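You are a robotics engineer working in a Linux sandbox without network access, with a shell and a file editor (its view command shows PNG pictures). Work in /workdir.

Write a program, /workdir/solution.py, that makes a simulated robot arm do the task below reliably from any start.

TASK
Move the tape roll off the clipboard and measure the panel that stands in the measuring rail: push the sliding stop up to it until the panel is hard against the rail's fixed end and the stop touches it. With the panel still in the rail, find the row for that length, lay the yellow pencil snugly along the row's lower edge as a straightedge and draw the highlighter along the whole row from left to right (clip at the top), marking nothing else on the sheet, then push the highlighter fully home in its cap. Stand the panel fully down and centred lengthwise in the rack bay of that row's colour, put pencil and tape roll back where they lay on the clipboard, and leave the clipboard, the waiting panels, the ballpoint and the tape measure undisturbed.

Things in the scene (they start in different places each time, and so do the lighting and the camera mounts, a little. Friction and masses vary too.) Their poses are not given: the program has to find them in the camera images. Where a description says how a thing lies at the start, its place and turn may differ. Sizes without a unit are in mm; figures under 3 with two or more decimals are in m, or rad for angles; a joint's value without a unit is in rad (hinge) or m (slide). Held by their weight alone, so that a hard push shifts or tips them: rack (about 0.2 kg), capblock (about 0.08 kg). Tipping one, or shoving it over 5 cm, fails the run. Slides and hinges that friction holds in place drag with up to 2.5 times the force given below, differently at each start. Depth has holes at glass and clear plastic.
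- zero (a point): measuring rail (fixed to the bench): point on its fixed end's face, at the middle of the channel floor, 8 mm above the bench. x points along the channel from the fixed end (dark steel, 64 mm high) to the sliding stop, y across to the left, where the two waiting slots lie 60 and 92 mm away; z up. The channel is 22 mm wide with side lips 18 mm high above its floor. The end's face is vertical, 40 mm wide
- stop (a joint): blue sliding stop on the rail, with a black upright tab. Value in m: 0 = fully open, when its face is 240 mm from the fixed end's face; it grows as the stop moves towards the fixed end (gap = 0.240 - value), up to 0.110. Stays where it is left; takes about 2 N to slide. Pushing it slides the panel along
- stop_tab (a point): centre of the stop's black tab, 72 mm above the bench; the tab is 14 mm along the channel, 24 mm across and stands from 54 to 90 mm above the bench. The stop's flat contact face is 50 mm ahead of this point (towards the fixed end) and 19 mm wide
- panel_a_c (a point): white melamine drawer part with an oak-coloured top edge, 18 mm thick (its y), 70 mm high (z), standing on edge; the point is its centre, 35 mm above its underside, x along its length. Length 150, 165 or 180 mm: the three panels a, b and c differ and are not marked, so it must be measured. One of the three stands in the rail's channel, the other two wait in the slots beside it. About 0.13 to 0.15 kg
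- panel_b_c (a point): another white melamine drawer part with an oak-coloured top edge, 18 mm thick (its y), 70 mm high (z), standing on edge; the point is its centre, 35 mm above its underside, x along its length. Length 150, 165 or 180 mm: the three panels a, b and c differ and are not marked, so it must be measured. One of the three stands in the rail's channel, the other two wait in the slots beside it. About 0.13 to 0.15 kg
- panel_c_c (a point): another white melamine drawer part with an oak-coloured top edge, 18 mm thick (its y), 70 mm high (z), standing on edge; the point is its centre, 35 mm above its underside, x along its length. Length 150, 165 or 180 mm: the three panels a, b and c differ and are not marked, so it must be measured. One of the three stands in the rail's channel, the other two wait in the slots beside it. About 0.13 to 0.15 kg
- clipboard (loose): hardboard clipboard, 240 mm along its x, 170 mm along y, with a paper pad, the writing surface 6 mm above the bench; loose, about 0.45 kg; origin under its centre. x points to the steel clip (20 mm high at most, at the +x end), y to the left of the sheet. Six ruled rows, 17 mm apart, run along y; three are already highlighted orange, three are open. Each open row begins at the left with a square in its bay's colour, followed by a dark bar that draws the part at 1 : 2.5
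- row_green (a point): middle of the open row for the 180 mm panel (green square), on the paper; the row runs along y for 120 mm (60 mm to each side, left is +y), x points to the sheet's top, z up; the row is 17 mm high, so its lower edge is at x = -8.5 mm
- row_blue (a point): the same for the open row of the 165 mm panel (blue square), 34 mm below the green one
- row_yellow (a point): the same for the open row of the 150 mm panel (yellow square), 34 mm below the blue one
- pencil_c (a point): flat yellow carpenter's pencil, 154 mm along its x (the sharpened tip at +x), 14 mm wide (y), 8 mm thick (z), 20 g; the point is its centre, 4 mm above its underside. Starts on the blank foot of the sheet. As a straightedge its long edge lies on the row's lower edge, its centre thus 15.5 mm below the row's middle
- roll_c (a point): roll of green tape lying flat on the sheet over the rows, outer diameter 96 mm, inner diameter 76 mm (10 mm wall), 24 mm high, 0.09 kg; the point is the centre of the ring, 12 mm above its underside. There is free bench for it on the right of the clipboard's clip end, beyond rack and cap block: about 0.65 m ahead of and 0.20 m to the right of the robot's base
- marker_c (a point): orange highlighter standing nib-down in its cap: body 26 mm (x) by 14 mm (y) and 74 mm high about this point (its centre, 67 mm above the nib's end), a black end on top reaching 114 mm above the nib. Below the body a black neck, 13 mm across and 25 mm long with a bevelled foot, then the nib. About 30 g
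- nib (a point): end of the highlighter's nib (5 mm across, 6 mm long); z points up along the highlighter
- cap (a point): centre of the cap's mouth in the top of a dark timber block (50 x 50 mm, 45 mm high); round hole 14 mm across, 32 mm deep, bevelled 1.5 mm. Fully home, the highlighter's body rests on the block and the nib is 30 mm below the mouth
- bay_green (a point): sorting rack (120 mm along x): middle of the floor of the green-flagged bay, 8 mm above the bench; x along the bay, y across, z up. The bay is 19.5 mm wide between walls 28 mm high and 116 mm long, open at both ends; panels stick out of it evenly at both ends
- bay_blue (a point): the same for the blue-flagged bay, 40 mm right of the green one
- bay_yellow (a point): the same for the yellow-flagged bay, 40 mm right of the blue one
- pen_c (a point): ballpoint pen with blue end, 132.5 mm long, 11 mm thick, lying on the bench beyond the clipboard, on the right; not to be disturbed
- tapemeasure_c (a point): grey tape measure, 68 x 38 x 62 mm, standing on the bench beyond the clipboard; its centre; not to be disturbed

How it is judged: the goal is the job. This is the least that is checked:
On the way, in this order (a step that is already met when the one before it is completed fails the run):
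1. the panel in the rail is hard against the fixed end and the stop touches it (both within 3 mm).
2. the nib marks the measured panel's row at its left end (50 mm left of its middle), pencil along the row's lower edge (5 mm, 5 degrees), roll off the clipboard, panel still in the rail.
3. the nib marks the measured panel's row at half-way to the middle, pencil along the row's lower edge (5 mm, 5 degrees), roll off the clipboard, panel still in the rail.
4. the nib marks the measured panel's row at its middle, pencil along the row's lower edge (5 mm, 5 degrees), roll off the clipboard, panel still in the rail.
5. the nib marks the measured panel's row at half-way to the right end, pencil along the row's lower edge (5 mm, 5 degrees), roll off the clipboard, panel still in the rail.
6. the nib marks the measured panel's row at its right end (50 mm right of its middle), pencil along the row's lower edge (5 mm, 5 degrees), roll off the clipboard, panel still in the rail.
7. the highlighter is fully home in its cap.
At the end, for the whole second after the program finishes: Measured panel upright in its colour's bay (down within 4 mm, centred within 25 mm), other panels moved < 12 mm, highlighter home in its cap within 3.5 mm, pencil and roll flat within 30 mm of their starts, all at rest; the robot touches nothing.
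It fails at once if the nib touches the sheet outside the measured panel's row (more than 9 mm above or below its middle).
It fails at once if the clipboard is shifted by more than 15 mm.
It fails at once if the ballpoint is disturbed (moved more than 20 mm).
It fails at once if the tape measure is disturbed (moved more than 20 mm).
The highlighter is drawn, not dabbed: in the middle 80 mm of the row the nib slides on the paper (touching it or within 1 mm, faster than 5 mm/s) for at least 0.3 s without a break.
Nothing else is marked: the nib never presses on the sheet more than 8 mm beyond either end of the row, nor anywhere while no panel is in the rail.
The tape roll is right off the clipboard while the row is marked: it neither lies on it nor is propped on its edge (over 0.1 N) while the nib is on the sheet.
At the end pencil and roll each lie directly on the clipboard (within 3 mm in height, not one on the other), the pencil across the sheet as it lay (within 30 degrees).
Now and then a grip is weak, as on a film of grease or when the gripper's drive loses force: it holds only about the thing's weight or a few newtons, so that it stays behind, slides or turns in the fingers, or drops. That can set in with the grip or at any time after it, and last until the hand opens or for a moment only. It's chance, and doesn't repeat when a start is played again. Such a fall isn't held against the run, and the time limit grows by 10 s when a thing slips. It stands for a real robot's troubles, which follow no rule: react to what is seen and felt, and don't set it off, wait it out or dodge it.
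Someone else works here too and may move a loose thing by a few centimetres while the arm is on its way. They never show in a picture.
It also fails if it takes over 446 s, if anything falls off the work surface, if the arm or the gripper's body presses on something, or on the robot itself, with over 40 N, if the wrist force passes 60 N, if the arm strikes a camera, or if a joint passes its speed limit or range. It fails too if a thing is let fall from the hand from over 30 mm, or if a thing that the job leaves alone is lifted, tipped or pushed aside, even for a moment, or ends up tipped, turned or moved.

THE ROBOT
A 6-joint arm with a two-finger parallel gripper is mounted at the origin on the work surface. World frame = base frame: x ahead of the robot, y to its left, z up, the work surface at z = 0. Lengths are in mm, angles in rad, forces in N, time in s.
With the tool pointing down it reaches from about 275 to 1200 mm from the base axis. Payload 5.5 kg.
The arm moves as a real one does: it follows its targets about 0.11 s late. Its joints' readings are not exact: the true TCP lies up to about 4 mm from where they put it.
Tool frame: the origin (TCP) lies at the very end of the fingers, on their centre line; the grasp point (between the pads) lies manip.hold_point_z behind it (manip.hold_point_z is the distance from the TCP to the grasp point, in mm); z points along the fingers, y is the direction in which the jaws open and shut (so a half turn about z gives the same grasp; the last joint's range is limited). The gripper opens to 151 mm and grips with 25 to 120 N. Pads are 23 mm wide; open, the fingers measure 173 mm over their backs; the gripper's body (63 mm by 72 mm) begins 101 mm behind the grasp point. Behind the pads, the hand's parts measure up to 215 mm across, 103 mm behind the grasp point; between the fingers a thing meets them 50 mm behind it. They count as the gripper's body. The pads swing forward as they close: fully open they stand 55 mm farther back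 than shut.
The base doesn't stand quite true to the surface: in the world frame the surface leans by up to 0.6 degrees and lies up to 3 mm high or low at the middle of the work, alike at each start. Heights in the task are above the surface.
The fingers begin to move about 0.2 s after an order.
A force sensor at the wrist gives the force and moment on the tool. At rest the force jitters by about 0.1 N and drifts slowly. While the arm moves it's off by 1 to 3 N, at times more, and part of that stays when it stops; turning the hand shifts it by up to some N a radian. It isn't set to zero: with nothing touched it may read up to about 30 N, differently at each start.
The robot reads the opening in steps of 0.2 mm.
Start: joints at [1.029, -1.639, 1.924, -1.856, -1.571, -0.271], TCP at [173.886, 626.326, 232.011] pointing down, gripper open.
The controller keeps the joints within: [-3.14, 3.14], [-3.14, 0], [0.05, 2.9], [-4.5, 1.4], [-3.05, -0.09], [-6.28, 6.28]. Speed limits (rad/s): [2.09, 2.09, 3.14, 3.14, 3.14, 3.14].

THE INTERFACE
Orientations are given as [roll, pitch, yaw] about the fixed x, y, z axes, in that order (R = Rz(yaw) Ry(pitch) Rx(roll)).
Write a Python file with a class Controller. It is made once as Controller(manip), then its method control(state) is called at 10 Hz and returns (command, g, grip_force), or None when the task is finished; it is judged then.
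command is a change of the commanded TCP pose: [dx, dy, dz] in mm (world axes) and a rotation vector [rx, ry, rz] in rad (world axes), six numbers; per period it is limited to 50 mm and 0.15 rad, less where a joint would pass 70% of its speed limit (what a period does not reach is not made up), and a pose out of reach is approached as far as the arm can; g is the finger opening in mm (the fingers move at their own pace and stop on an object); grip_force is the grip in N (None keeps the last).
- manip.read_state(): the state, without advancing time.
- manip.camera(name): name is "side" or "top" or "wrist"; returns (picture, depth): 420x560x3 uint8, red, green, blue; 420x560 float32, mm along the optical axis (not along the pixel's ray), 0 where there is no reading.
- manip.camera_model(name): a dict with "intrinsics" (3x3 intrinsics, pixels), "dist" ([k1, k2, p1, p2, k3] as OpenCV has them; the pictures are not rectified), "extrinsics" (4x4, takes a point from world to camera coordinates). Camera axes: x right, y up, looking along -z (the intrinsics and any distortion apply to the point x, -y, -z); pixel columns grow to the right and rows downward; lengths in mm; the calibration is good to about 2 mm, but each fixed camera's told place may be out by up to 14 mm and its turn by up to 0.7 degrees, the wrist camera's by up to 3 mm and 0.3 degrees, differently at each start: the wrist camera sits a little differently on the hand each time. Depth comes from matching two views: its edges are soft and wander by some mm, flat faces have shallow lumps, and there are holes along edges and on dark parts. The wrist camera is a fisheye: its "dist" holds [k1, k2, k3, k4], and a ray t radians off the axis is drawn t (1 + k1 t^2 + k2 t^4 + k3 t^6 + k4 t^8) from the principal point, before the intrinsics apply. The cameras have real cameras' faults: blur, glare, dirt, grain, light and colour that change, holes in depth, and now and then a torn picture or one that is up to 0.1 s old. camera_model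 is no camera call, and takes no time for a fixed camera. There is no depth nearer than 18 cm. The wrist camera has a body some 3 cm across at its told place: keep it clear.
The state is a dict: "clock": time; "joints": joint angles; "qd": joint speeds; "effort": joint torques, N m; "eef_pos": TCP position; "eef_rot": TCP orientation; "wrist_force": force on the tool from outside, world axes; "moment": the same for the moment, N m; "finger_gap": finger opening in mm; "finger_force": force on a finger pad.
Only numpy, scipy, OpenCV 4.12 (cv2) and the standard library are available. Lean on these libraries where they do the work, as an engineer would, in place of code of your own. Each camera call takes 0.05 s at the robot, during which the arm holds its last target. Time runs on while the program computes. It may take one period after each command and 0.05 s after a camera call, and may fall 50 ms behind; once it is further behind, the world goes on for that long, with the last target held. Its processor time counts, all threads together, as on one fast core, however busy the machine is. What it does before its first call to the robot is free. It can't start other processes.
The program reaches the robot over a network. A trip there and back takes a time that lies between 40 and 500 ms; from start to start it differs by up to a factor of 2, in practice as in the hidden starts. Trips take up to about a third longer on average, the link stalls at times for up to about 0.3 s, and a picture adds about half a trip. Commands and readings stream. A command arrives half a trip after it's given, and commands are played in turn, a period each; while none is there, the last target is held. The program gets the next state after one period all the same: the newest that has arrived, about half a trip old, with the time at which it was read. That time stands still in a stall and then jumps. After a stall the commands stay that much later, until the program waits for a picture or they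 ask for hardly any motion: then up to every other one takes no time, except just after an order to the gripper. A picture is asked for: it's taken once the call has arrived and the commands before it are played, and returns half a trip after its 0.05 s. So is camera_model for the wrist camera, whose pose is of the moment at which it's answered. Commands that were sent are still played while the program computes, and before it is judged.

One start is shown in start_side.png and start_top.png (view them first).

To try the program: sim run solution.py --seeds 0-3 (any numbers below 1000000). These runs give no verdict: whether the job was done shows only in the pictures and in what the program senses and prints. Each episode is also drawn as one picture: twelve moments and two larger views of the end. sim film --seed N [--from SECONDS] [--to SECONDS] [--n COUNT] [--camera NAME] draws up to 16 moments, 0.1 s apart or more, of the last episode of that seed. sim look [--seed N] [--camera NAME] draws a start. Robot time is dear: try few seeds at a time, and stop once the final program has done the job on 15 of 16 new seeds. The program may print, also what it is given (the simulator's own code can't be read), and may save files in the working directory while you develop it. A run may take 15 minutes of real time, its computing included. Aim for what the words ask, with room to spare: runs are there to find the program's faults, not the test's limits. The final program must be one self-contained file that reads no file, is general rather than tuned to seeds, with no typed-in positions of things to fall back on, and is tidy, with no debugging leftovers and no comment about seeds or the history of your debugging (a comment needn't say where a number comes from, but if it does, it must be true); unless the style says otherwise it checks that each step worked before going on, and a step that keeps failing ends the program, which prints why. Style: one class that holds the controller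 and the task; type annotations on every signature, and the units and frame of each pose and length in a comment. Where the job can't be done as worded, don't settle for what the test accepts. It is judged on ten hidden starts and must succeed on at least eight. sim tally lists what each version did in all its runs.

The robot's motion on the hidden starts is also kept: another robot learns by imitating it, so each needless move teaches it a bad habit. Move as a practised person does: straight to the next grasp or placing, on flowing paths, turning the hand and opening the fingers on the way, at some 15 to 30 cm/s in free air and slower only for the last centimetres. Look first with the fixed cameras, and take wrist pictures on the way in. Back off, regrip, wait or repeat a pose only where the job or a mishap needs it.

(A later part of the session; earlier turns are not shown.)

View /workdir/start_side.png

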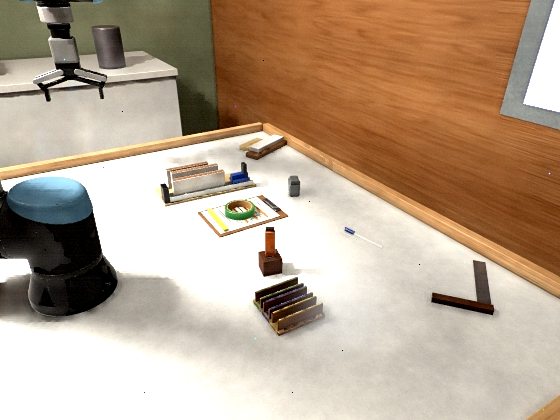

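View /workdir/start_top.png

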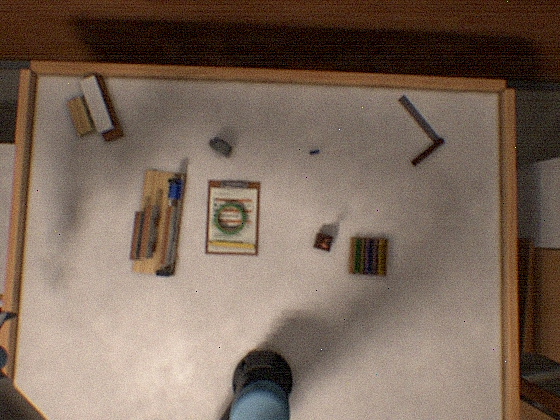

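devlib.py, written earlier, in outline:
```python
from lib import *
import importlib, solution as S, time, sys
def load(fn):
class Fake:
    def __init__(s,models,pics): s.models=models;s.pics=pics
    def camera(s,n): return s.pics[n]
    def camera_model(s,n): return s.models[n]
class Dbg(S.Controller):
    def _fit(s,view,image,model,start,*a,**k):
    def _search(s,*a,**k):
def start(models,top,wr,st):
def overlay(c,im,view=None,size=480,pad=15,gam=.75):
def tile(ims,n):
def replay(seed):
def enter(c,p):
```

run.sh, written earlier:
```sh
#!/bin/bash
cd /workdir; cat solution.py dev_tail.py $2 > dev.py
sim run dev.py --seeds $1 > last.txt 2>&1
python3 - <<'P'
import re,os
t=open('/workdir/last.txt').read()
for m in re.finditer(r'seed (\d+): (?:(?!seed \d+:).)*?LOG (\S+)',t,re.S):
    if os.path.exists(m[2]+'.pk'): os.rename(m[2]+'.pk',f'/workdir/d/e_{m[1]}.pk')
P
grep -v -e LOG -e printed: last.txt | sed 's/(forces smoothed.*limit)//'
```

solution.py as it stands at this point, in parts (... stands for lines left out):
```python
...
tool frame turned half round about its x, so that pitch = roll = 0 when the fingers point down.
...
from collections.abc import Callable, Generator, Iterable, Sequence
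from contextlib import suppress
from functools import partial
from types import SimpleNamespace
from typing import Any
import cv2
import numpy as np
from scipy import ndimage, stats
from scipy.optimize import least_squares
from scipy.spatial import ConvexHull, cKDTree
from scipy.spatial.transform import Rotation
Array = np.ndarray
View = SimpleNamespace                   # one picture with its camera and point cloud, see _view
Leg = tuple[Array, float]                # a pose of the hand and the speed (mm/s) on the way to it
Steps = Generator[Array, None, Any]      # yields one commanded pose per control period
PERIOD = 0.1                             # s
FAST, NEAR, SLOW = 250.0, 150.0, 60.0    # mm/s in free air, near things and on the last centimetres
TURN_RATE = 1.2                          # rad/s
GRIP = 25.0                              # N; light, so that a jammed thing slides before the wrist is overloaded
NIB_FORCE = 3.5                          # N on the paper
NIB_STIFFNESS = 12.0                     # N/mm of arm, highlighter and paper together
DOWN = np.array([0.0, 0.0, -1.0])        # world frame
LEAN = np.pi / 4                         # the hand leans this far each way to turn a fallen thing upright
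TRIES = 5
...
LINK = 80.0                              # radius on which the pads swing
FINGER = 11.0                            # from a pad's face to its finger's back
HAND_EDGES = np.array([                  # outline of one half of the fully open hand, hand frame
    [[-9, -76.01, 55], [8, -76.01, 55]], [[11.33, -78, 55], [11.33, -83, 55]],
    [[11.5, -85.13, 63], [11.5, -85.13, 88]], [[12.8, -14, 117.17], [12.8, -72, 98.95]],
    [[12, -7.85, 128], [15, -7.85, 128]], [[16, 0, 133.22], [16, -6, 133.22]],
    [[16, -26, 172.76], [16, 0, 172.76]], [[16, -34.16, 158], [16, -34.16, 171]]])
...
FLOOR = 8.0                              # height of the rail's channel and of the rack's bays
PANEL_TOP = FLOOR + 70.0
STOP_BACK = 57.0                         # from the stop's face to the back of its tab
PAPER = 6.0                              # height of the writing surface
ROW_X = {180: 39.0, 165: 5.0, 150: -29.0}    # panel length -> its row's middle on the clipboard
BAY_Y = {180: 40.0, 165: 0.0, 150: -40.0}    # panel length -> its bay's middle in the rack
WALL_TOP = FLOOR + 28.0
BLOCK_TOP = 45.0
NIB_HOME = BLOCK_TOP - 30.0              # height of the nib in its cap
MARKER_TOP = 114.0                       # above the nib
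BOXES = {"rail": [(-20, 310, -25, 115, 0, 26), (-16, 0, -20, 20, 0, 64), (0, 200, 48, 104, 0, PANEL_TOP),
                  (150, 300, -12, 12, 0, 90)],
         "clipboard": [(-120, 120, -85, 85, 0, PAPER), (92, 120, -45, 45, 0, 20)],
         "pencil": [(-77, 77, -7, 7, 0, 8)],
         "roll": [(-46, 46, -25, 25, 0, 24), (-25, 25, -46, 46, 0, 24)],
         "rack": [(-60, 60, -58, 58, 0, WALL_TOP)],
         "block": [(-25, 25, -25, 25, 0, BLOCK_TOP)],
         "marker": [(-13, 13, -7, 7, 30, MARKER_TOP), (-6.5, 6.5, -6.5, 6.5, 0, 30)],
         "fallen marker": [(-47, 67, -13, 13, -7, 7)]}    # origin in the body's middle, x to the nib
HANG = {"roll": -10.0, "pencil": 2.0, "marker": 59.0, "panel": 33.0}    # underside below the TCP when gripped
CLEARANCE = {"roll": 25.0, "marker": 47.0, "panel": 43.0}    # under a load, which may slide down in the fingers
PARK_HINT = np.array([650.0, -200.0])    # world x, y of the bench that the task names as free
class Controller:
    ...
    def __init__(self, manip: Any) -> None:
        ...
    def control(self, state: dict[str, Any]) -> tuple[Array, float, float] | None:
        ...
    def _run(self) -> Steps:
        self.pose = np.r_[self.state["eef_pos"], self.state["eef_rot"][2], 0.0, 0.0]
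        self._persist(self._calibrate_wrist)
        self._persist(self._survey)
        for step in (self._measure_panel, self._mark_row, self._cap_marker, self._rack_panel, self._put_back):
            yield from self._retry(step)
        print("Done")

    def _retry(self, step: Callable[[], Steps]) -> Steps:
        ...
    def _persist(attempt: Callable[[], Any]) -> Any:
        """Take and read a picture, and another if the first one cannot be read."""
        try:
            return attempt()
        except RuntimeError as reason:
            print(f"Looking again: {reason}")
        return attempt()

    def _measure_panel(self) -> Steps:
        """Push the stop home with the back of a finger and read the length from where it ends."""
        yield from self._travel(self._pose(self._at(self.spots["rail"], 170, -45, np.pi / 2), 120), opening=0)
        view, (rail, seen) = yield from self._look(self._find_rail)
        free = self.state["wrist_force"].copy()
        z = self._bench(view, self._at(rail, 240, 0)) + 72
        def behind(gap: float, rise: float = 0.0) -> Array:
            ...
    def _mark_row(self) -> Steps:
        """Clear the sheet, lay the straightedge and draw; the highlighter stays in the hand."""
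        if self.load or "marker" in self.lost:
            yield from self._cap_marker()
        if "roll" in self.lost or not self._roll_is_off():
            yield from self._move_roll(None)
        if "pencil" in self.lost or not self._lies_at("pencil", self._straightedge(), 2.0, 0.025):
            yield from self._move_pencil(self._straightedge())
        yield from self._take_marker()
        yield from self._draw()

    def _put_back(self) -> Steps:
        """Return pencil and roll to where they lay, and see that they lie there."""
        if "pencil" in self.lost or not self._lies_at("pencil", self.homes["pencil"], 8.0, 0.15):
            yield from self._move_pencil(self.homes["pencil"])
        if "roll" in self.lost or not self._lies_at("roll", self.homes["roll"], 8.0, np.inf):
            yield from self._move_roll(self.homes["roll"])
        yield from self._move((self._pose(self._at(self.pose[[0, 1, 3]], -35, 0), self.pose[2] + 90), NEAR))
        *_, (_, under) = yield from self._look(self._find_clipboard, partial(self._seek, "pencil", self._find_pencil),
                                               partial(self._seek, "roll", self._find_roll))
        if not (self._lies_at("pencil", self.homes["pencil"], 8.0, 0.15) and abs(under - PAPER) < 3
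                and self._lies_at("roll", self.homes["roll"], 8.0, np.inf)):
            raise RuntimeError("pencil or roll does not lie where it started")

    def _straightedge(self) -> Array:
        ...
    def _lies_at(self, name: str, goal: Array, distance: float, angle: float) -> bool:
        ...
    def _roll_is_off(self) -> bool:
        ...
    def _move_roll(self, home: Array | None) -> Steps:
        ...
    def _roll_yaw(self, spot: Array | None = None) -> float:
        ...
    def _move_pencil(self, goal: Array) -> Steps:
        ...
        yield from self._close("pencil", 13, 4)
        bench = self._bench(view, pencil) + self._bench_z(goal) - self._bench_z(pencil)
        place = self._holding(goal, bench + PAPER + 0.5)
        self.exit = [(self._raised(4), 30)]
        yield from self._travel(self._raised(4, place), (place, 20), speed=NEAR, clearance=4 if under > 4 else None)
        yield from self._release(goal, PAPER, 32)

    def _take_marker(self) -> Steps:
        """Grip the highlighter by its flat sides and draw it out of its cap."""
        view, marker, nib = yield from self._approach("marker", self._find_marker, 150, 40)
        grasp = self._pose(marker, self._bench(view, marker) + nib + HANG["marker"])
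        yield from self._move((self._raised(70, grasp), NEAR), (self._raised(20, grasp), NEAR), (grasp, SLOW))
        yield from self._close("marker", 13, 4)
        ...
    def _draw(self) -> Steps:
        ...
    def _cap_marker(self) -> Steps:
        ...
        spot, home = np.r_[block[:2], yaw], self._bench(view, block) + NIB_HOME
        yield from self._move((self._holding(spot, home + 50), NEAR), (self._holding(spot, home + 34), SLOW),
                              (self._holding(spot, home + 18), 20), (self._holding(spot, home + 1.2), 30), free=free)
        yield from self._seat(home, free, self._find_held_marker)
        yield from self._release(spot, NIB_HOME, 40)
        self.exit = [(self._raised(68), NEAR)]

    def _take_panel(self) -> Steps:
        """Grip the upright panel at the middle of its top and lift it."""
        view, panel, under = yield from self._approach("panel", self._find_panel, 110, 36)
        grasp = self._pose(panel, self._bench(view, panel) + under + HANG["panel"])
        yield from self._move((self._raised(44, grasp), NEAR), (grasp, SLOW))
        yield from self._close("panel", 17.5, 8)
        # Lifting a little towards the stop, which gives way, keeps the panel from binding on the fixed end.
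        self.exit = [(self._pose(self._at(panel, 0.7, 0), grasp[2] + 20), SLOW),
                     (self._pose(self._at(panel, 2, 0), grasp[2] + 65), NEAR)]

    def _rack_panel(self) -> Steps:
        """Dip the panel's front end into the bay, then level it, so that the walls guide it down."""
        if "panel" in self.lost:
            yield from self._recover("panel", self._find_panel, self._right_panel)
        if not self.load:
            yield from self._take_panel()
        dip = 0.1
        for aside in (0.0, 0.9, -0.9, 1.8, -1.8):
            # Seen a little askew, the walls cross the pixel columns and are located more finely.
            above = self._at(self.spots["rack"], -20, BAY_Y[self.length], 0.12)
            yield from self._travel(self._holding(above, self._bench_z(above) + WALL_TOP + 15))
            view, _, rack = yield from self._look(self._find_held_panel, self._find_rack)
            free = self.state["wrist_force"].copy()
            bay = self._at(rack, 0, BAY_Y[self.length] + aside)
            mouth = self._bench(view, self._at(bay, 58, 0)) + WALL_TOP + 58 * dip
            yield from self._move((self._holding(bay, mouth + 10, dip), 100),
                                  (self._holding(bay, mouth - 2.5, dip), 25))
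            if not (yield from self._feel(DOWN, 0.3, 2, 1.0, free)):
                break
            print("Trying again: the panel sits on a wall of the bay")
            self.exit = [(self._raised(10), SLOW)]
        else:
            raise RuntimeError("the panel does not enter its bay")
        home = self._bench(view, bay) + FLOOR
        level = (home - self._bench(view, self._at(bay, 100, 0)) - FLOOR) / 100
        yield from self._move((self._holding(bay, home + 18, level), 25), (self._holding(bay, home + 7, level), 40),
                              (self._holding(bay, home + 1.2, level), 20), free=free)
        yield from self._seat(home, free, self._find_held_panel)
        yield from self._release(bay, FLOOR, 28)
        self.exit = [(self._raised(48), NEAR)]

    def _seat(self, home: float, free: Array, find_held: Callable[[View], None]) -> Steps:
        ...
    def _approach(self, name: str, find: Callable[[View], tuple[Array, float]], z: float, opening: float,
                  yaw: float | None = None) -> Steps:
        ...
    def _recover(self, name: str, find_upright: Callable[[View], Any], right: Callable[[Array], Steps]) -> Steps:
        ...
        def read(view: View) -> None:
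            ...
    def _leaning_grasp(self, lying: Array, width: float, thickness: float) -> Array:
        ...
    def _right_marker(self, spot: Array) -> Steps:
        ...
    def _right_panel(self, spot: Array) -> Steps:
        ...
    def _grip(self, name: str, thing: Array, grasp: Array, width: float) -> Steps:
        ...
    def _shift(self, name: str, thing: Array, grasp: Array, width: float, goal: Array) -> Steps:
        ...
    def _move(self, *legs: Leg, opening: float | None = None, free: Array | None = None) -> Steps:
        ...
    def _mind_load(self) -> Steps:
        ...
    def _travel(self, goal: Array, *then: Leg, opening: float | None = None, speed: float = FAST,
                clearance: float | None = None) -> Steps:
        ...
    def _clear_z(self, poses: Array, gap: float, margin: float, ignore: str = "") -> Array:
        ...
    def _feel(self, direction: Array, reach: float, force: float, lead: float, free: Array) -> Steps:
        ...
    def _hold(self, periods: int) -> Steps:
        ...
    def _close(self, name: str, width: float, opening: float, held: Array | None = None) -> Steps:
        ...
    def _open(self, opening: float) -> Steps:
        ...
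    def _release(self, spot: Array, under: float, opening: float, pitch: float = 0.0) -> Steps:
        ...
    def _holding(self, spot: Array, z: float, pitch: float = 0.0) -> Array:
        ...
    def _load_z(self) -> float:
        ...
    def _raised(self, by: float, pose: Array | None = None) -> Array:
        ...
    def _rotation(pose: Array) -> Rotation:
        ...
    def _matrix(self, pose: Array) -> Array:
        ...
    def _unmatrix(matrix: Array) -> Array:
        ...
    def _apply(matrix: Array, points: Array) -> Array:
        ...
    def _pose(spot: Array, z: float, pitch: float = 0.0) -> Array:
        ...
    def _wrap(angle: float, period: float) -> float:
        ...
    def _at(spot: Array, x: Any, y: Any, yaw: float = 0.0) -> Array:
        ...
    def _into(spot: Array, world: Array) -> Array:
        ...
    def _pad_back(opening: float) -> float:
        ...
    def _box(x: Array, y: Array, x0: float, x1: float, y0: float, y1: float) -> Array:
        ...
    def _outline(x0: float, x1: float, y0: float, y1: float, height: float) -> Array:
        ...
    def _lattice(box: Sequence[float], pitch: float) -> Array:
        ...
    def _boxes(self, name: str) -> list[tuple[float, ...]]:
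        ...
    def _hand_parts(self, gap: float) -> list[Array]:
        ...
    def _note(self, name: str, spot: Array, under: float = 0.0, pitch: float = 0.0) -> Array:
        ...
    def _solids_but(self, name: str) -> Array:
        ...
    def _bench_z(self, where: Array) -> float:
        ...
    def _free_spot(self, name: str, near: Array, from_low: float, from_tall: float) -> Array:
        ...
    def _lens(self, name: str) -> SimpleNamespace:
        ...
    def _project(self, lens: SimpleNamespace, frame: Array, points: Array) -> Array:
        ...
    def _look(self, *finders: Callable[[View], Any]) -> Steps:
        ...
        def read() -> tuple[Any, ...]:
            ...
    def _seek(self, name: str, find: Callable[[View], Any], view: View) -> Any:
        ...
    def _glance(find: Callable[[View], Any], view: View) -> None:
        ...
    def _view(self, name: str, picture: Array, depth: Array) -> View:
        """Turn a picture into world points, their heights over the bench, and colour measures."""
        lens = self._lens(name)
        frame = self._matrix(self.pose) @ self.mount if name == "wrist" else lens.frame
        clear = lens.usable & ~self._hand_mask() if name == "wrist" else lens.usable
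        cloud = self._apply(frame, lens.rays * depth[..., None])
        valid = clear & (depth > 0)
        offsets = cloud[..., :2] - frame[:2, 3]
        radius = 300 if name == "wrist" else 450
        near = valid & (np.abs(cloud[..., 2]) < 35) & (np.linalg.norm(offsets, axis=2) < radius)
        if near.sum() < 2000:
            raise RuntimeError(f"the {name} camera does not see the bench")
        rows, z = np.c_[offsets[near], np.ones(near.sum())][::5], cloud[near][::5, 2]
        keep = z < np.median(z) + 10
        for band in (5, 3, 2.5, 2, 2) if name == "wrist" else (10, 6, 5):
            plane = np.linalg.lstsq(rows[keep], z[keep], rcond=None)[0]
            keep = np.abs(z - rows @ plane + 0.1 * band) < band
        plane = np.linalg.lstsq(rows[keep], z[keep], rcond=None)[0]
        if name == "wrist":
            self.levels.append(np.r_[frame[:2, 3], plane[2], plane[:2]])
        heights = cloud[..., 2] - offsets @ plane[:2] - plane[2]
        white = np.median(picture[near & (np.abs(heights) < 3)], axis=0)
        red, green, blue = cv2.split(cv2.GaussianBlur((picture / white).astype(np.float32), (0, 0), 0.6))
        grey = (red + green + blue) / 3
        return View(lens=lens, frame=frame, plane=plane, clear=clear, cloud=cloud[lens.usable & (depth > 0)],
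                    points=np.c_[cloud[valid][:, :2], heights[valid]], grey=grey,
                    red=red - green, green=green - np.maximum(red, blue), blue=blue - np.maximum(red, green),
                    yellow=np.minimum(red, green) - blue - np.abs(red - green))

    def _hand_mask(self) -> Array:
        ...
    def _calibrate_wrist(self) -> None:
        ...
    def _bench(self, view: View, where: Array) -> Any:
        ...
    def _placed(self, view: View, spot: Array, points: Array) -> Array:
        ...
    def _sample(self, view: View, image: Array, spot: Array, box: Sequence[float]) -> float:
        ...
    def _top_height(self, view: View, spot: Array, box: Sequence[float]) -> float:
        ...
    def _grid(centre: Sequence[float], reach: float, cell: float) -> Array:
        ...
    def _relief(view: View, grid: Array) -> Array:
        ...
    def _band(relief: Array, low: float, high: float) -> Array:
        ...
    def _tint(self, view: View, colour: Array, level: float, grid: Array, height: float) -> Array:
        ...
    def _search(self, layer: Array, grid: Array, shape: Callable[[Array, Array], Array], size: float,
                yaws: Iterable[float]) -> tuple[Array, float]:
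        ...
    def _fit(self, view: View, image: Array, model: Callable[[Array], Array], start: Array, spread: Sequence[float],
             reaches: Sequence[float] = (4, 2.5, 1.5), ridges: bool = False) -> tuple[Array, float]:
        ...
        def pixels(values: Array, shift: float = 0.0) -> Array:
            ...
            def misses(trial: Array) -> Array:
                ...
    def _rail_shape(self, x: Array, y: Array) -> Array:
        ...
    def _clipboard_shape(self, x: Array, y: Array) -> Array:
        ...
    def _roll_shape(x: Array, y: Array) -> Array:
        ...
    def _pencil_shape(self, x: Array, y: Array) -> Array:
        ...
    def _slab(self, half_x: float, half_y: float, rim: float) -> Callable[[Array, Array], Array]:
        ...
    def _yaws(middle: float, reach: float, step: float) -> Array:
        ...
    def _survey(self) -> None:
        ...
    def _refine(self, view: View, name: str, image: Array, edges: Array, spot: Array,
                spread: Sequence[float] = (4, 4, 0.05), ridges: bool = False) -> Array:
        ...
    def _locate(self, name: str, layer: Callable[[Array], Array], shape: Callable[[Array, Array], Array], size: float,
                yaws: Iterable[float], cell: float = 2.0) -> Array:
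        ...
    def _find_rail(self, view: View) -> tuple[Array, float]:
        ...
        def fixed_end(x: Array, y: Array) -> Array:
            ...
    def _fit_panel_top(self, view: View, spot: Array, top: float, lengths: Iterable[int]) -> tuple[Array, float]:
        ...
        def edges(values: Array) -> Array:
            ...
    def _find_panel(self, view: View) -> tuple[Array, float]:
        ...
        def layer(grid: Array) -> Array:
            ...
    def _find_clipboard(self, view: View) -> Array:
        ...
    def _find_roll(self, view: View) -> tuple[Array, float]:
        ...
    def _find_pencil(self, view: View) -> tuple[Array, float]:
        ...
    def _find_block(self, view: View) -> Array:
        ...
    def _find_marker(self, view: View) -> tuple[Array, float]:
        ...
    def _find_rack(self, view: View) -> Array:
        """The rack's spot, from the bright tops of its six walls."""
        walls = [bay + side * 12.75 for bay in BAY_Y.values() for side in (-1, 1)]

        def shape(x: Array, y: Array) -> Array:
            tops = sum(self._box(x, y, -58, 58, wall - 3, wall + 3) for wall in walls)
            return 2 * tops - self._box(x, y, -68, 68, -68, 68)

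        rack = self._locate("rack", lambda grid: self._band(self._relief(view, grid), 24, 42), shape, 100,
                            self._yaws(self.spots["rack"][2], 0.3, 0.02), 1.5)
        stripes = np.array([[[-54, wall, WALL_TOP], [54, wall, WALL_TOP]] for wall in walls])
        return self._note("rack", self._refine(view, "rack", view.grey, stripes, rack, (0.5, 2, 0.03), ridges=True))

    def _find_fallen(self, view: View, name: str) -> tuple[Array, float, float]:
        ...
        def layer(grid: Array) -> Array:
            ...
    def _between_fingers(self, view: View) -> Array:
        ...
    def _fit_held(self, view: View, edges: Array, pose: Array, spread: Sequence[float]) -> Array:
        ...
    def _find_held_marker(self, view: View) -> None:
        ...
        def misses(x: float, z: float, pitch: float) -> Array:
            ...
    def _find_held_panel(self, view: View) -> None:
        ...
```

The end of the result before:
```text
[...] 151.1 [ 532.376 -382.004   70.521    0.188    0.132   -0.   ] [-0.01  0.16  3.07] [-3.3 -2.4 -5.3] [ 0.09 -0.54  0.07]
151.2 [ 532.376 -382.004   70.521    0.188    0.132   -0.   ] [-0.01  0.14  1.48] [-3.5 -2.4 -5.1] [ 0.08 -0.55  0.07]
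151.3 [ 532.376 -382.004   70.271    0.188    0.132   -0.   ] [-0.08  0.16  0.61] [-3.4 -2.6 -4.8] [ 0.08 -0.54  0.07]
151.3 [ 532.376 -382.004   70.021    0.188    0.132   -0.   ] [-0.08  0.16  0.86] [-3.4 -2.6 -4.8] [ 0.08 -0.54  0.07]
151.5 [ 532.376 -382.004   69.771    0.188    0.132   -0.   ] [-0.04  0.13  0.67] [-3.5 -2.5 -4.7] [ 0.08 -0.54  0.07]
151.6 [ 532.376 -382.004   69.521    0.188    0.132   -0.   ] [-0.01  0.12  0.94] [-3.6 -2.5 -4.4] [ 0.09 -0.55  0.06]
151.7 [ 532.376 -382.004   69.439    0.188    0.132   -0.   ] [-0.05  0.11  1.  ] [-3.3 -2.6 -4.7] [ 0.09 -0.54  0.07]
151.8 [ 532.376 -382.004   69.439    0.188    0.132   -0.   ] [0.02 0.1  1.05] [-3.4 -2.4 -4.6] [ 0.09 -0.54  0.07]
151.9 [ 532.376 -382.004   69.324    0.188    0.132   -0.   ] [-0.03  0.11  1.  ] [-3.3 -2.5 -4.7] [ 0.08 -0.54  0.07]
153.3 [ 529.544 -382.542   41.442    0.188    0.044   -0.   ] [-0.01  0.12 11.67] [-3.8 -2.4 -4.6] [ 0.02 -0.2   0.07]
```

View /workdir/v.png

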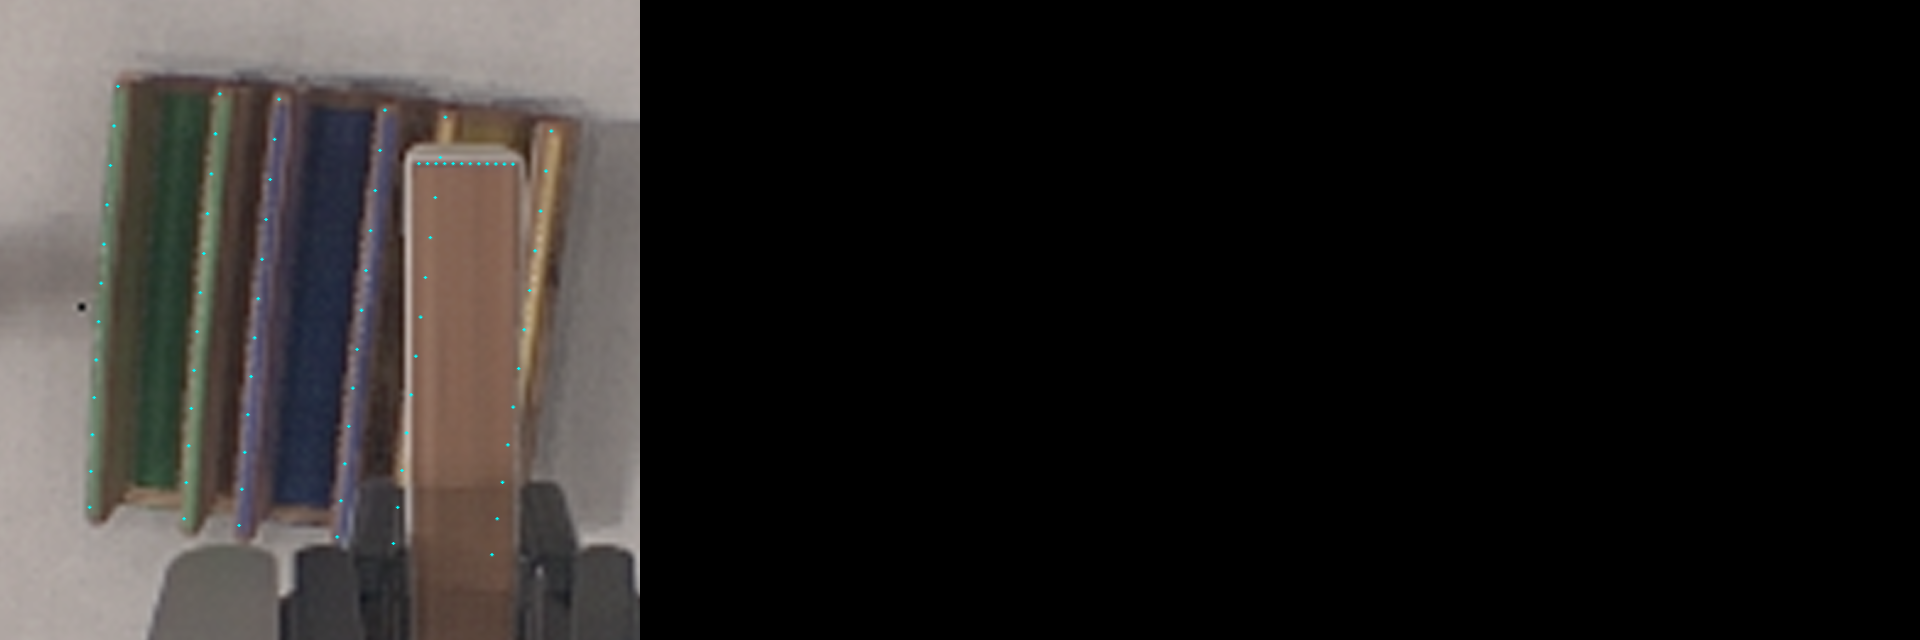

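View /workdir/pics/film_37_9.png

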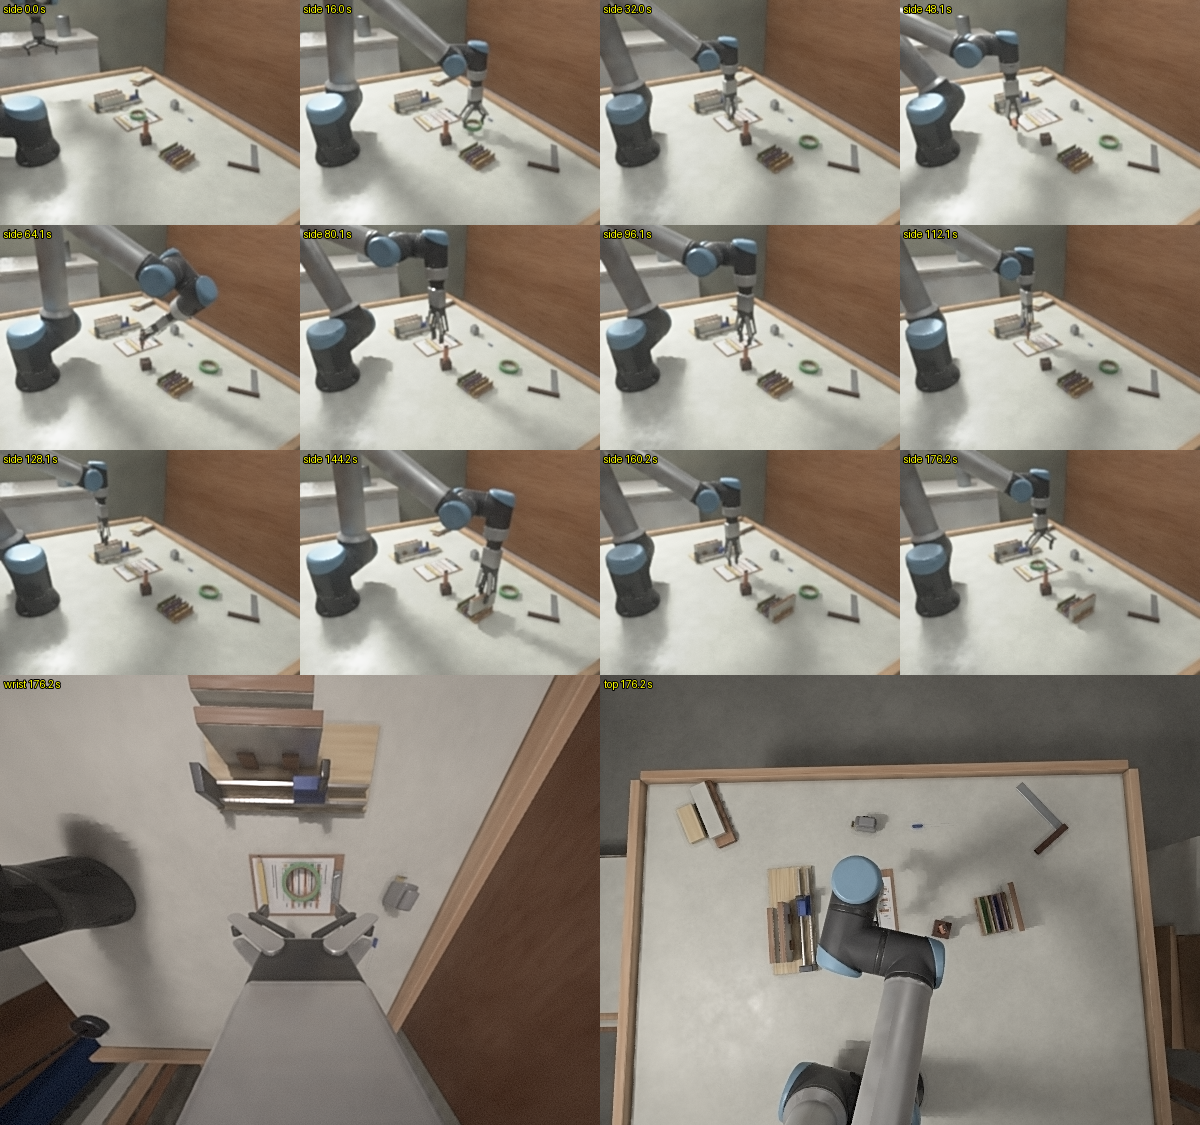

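```bash
cd /workdir && cat > t13.py <<'E'
from devlib import *
ims=[]
for s in sys.argv[1:]:
  o,c=replay(s)
  ps=[p for p in o['pics'][2:] if p['name']=='wrist' and p['load'] and p['load']['name']=='panel' and '_recover' not in p['where']]
  for p in ps[:1]+ps[1:][-1:]:
    v=enter(c,p);r=attempt(c._find_rack,v)
    if isinstance(r,Exception): continue
    X,Y=np.meshgrid(np.linspace(65,-65,130),np.linspace(64,-64,1280),indexing='ij')
    px=c._project(v.lens,v.frame,c._placed(v,r,np.dstack([X,Y,X*0+S.WALL_TOP]))).astype(np.float32)
    im=cv2.remap(p['im'],px,None,cv2.INTER_CUBIC);im=np.clip(im*(200/np.percentile(im,97)),0,255).astype(np.uint8)
    for b in (40,0,-40):
        for k in (-12.75,12.75): im[::6,int((64-b-k)*10)]=(0,255,255)
    cv2.putText(im,f'{s} n={len(ps)} {c.length}',(2,14),0,.5,(255,0,0));ims.append(im)
save('v.png',np.vstack(ims))
E
python3 t13.py 0 1 2 3 5 6 7 8 9
```

View /workdir/v.png

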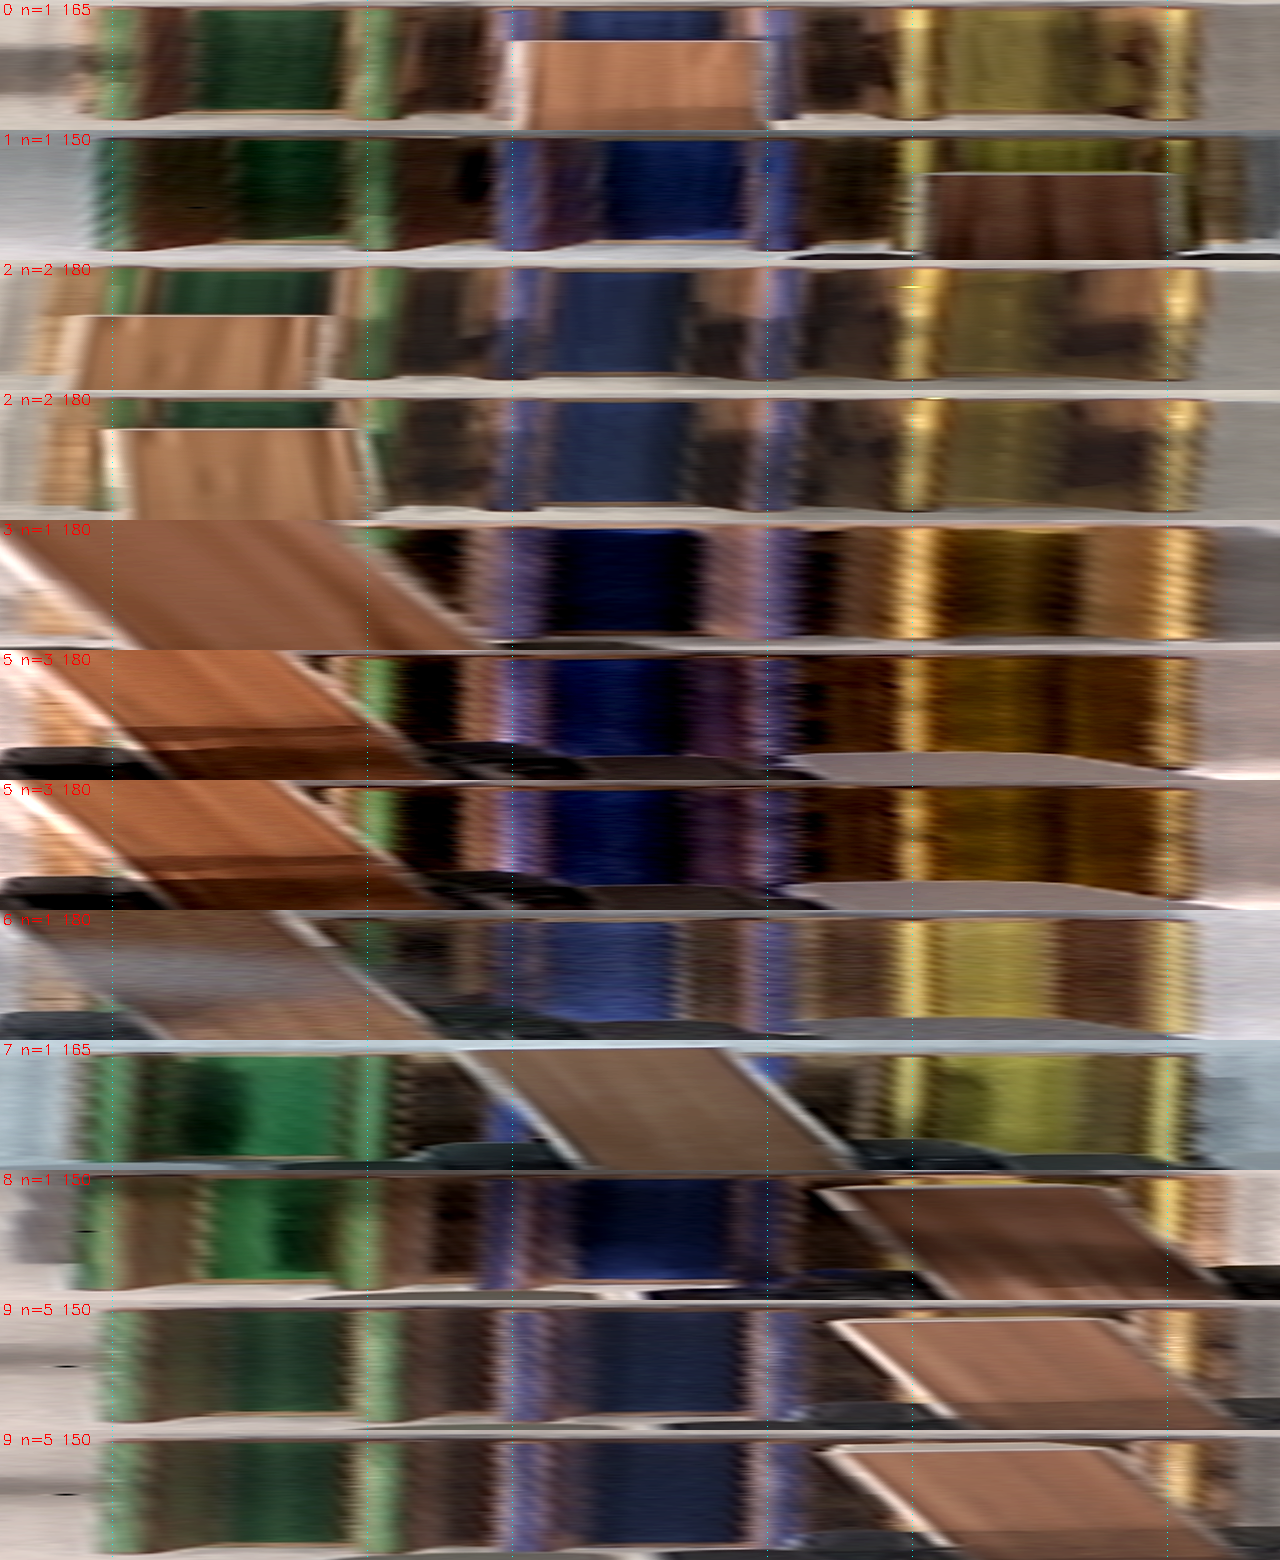

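```bash
cd /workdir && python3 - <<'E'
exec(open('ed.py').read())
rep("                    yellow=np.minimum(red, green) - blue - np.abs(red - green))",
"                    yellow=np.minimum(red, green) - blue - np.abs(red - green),\n                    paint=np.abs(0.86 * (green - blue) - 0.51 * (red - green)))    # near 0 on wood and on grey")
rep('"rack", view.grey, stripes','"rack", view.paint, stripes')
rep("from the bright tops of its six walls","from the painted stripes on its six walls")
done()
E
cat > t14.py <<'E'
from devlib import *
for s in sys.argv[1:]:
  o,c=replay(s);r0=None
  for p in o['pics'][2:]:
    w=p['where']
    if p['name']!='wrist' or '_recover' in w: continue
    if '_take_marker' in w or (p['load'] and p['load']['name']=='panel'):
        v=enter(c,p);r=attempt(c._find_rack,v);i1=c.info[-1]
        v=enter(c,p);v.paint=v.grey;g=attempt(c._find_rack,v)
        if isinstance(r,Exception) or isinstance(g,Exception): print(s,r,g);continue
        if r0 is None: r0=r
        f=lambda r:np.round((c._into(r0,c._at(r,50,S.BAY_Y[c.length]))*[1,1,1000]-[50,S.BAY_Y[c.length],0])[1:],2)
        print(s,w[2:-3],'paint',f(r),i1[:8],'grey',f(g),c.info[-1][:8])
E
python3 t14.py 0 1 2 3 5 6 7 8 9; python3 t13.py 0 1 2 3 5 6 7 8 9
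```

View /workdir/v.png

```text
0 ['_mark_row', '_take_marker'] paint [-0.  0.] fit 1.00 grey [0.63 0.48] fit 1.00
0 [] paint [-0.57  1.83] fit 1.00 grey [0.09 3.66] fit 0.82
1 ['_mark_row', '_take_marker'] paint [-0.  0.] fit 0.66 grey [ 0.97 13.34] fit 0.74
1 [] paint [1.11 9.53] fit 1.00 grey [ 1.88 10.83] fit 0.73
2 ['_mark_row', '_take_marker'] paint [-0.  0.] fit 0.99 grey [0.79 0.73] fit 0.77
2 [] paint [-4.45  5.88] fit 1.00 grey [-3.12 19.5 ] fit 0.81
2 [] paint [-4.49  5.46] fit 1.00 grey [-3.19 18.21] fit 0.80
3 ['_mark_row', '_take_marker'] paint [-0.  0.] fit 1.00 grey [1.05 4.13] fit 0.94
3 [] paint [-1.11  1.26] fit 1.00 grey [-0.24  5.97] fit 0.84
5 ['_mark_row', '_take_marker'] paint [0. 0.] fit 0.91 grey [-0.18 -0.89] fit 0.91
5 [] paint [-0.58  2.6 ] fit 1.00 grey [-0.27  1.11] fit 0.94
5 [] paint [ 0.38 12.2 ] fit 1.00 grey [ 0.89 12.72] fit 0.93
5 [] paint [ 0.3 11.3] fit 1.00 grey [0.64 8.91] fit 0.96
6 ['_mark_row', '_take_marker'] paint [-0.  0.] fit 1.00 grey [1.14 4.16] fit 0.83
6 [] paint [-0.24 -0.97] fit 1.00 grey [-0.07 -1.83] fit 0.74
7 the rack is not seen the rack is not seen
7 [] paint [0. 0.] fit 0.97 grey [0.03 5.28] fit 0.97
8 ['_mark_row', '_take_marker'] paint [0. 0.] fit 1.00 grey [-0.16  0.09] fit 0.87
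8 ['_mark_row', '_take_marker'] paint [0.15 0.76] fit 1.00 grey [-0.05  0.99] fit 0.88
8 [] paint [ 0.79 -1.25] fit 1.00 grey [0.37 5.48] fit 0.78
9 ['_mark_row', '_take_marker'] paint [-0.  0.] fit 0.97 grey [0.76 0.94] fit 0.97
9 ['_mark_row', '_take_marker'] paint [0.28 2.25] fit 0.99 grey [1.07 4.38] fit 0.99
9 ['_mark_row', '_take_marker'] paint [0.12 1.28] fit 0.98 grey [0.99 4.16] fit 0.96
9 [] paint [-0.41  0.99] fit 1.00 grey [0.87 1.33] fit 0.79
9 [] paint [ 0.79 11.5 ] fit 1.00 grey [ 2.22 15.48] fit 0.79
9 [] paint [ 0.75 11.52] fit 1.00 grey [ 2.21 15.95] fit 0.78
9 [] paint [ 1.5  18.84] fit 1.00 grey [ 2.91 21.49] fit 0.79
9 [] paint [ 1.52 18.65] fit 1.00 grey [ 3.   22.12] fit 0.75
```

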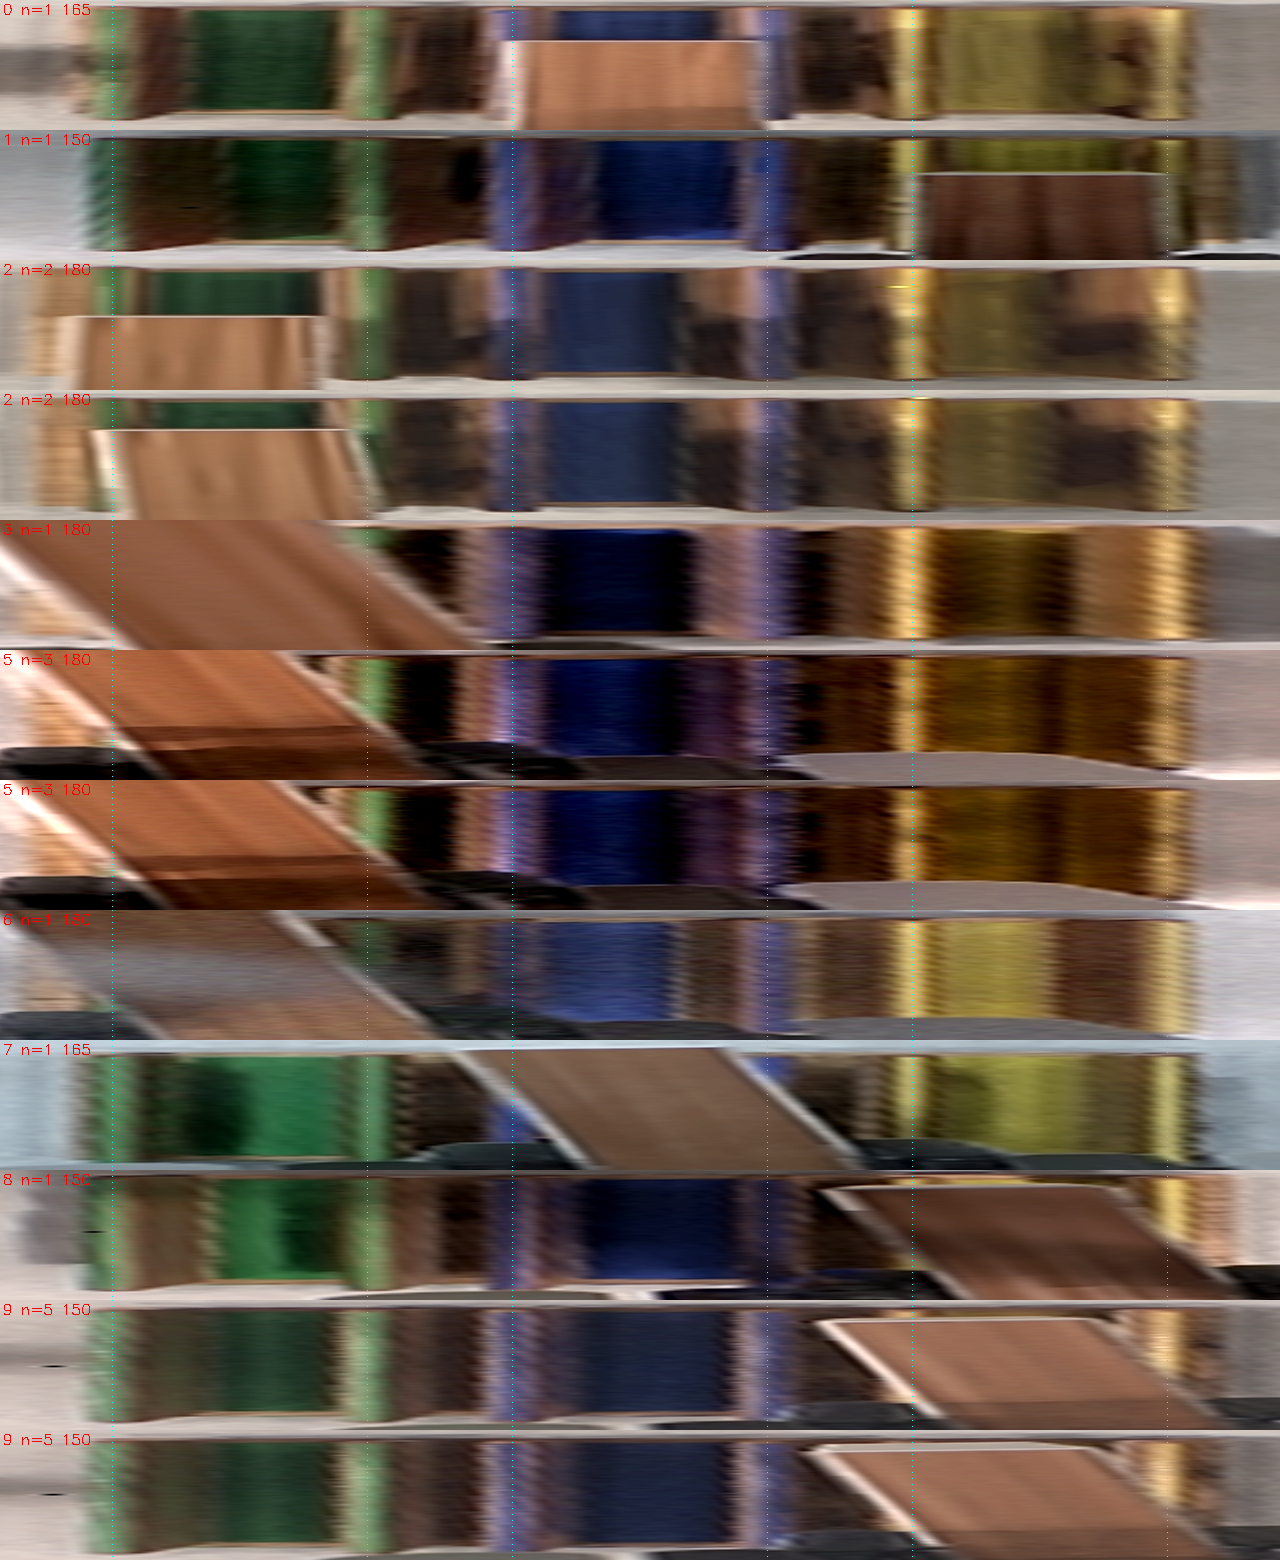

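```bash
cd /workdir && cp stat.py.txt i1.py; ./run.sh 20-23 i1.py; cat > t15.py <<'E'
from devlib import *
import collections,re
R=collections.defaultdict(list)
for s in sys.argv[1:]:
  o,c=replay(s);R['survey'].append((s,[float(i.split()[1]) for i in c.info if i.startswith('search')]))
  for p in o['pics'][2:]:
    w=p['where']
    if p['name']!='wrist' or '_recover' in w: continue
    fs=[]
    if '_measure_panel' in w: fs=['rail']
    elif '_move_roll' in w: fs=['roll']+(['clipboard'] if '_mark_row' in w else [])
    elif '_move_pencil' in w: fs=['pencil','clipboard']
    elif '_take_marker' in w: fs=['marker']
    elif '_draw' in w: fs=['clipboard','pencil']
    elif '_cap_marker' in w: fs=['block']
    elif '_take_panel' in w: fs=['panel']
    elif '_rack_panel' in w: fs=['rack']
    elif '_put_back' in w: fs=['clipboard','pencil','roll']
    for f in fs:
        v=enter(c,p);r=attempt(getattr(c,'_find_'+f),v)
        R[[k for k in w if k not in('_look','_persist','_approach')][-1]+' '+f].append((s,[float(i.split()[1]) for i in c.info][:4 if f=='marker' else 9]))
for k,v in R.items():
    n=min(len(x) for _,x in v);A=np.array([x[:n] for _,x in v]);print(k,'min',A.min(0),[v[i][0] for i in A.argmin(0)],'med',np.median(A,0))
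E
python3 t15.py 0 1 2 3 4 5 6 7 8 9 20 21 22 23
```

```text
seed 20: ran (84.96 s, 2.13 s of it while the program computed)
  peaks : {'wrist_N': 22.35, 'joint_speed': 0.32}; upsets: ['rack was moved 26 mm at 16.6 s']
    The panel measures 165.6 mm: it is the 165 mm part
    seat marker 0.04 [  0. -59.   0.]
    seat panel 0.24 [-3.1420e+00 -3.3063e+01  1.0000e-02]
    Done
seed 21: ran (97.42 s, 2.08 s of it while the program computed)
  peaks : {'wrist_N': 21.36, 'joint_speed': 0.46}
    Trying again: the stop ends at 164 mm, but the panel looks 181 mm long
    The panel measures 164.7 mm: it is the 165 mm part
    seat marker 0.06 [  0. -59.   0.]
    seat panel -0.63 [-3.0410e+00 -3.3631e+01  8.0000e-03]
    Done
seed 22: ran (83.9 s, 2.23 s of it while the program computed)
  peaks : {'wrist_N': 23.41, 'joint_speed': 0.28}
    The panel measures 150.9 mm: it is the 150 mm part
    Trying again: the grip on the marker is weak
    seat marker 0.11 [  0. -59.   0.]
    seat panel 0.29 [-3.0980e+00 -3.3142e+01  1.0000e-02]
    Done
seed 23: ran (85.15 s, 1.57 s of it while the program computed)
  peaks : {'wrist_N': 17.45, 'joint_speed': 0.39}; upsets: ['rack was moved 27 mm at 16.2 s']
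    The panel measures 179.9 mm: it is the 180 mm part
    Trying again: the nib left the paper during the stroke
    Trying again: the marker is not fully down
    Trying again: the marker is not fully down
    Trying again: the marker is not fully down
    Stopped: the marker is not fully down
seed 20 drawn, picture: /workdir/pics/film_41_20.png
seed 21 drawn, picture: /workdir/pics/film_41_21.png
seed 22 drawn, picture: /workdir/pics/film_41_22.png
seed 23 drawn, picture: /workdir/pics/film_41_23.png
4 run
survey min [0.92 0.55 0.32 0.58 0.67 0.47] ['4', '5', '23', '3', '0', '6'] med [0.945 0.655 0.705 0.675 0.795 0.655]
_measure_panel rail min [0.7  0.71 0.8  0.68 1.  ] ['1', '2', '5', '6', '0'] med [0.76 0.74 0.97 1.28 1.  ]
_move_roll roll min [0.75 1.  ] ['0', '0'] med [0.79 1.  ]
_move_roll clipboard min [0.23] ['9'] med [0.53]
_move_pencil pencil min [0.54 0.55 0.97] ['9', '9', '6'] med [0.84 0.79 1.  ]
_move_pencil clipboard min [0.49 0.76] ['5', '3'] med [0.6  0.88]
_take_marker marker min [0.57 0.8  0.6  0.58] ['20', '3', '2', '4'] med [0.625 0.895 0.69  0.69 ]
_draw clipboard min [0.43 0.82] ['3', '3'] med [0.535 0.915]
_draw pencil min [0.47 0.47 0.96] ['2', '2', '6'] med [0.81  0.775 1.   ]
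_cap_marker block min [0.62 0.9 ] ['21', '3'] med [0.68 1.  ]
_take_panel panel min [0.6  0.58] ['3', '5'] med [0.61 0.99]
_rack_panel rack min [0.34 0.96] ['7', '21'] med [0.41 1.  ]
_put_back clipboard min [0.46 0.82] ['2', '8'] med [0.6  0.89]
_put_back pencil min [0.4 0.4 0.9] ['6', '1', '20'] med [0.64 0.6  1.  ]
_put_back roll min [0.6 1. ] ['3', '0'] med [0.79 1.  ]
_seat block min [0.38 0.  ] ['23', '23'] med [0.39 0.  ]
```

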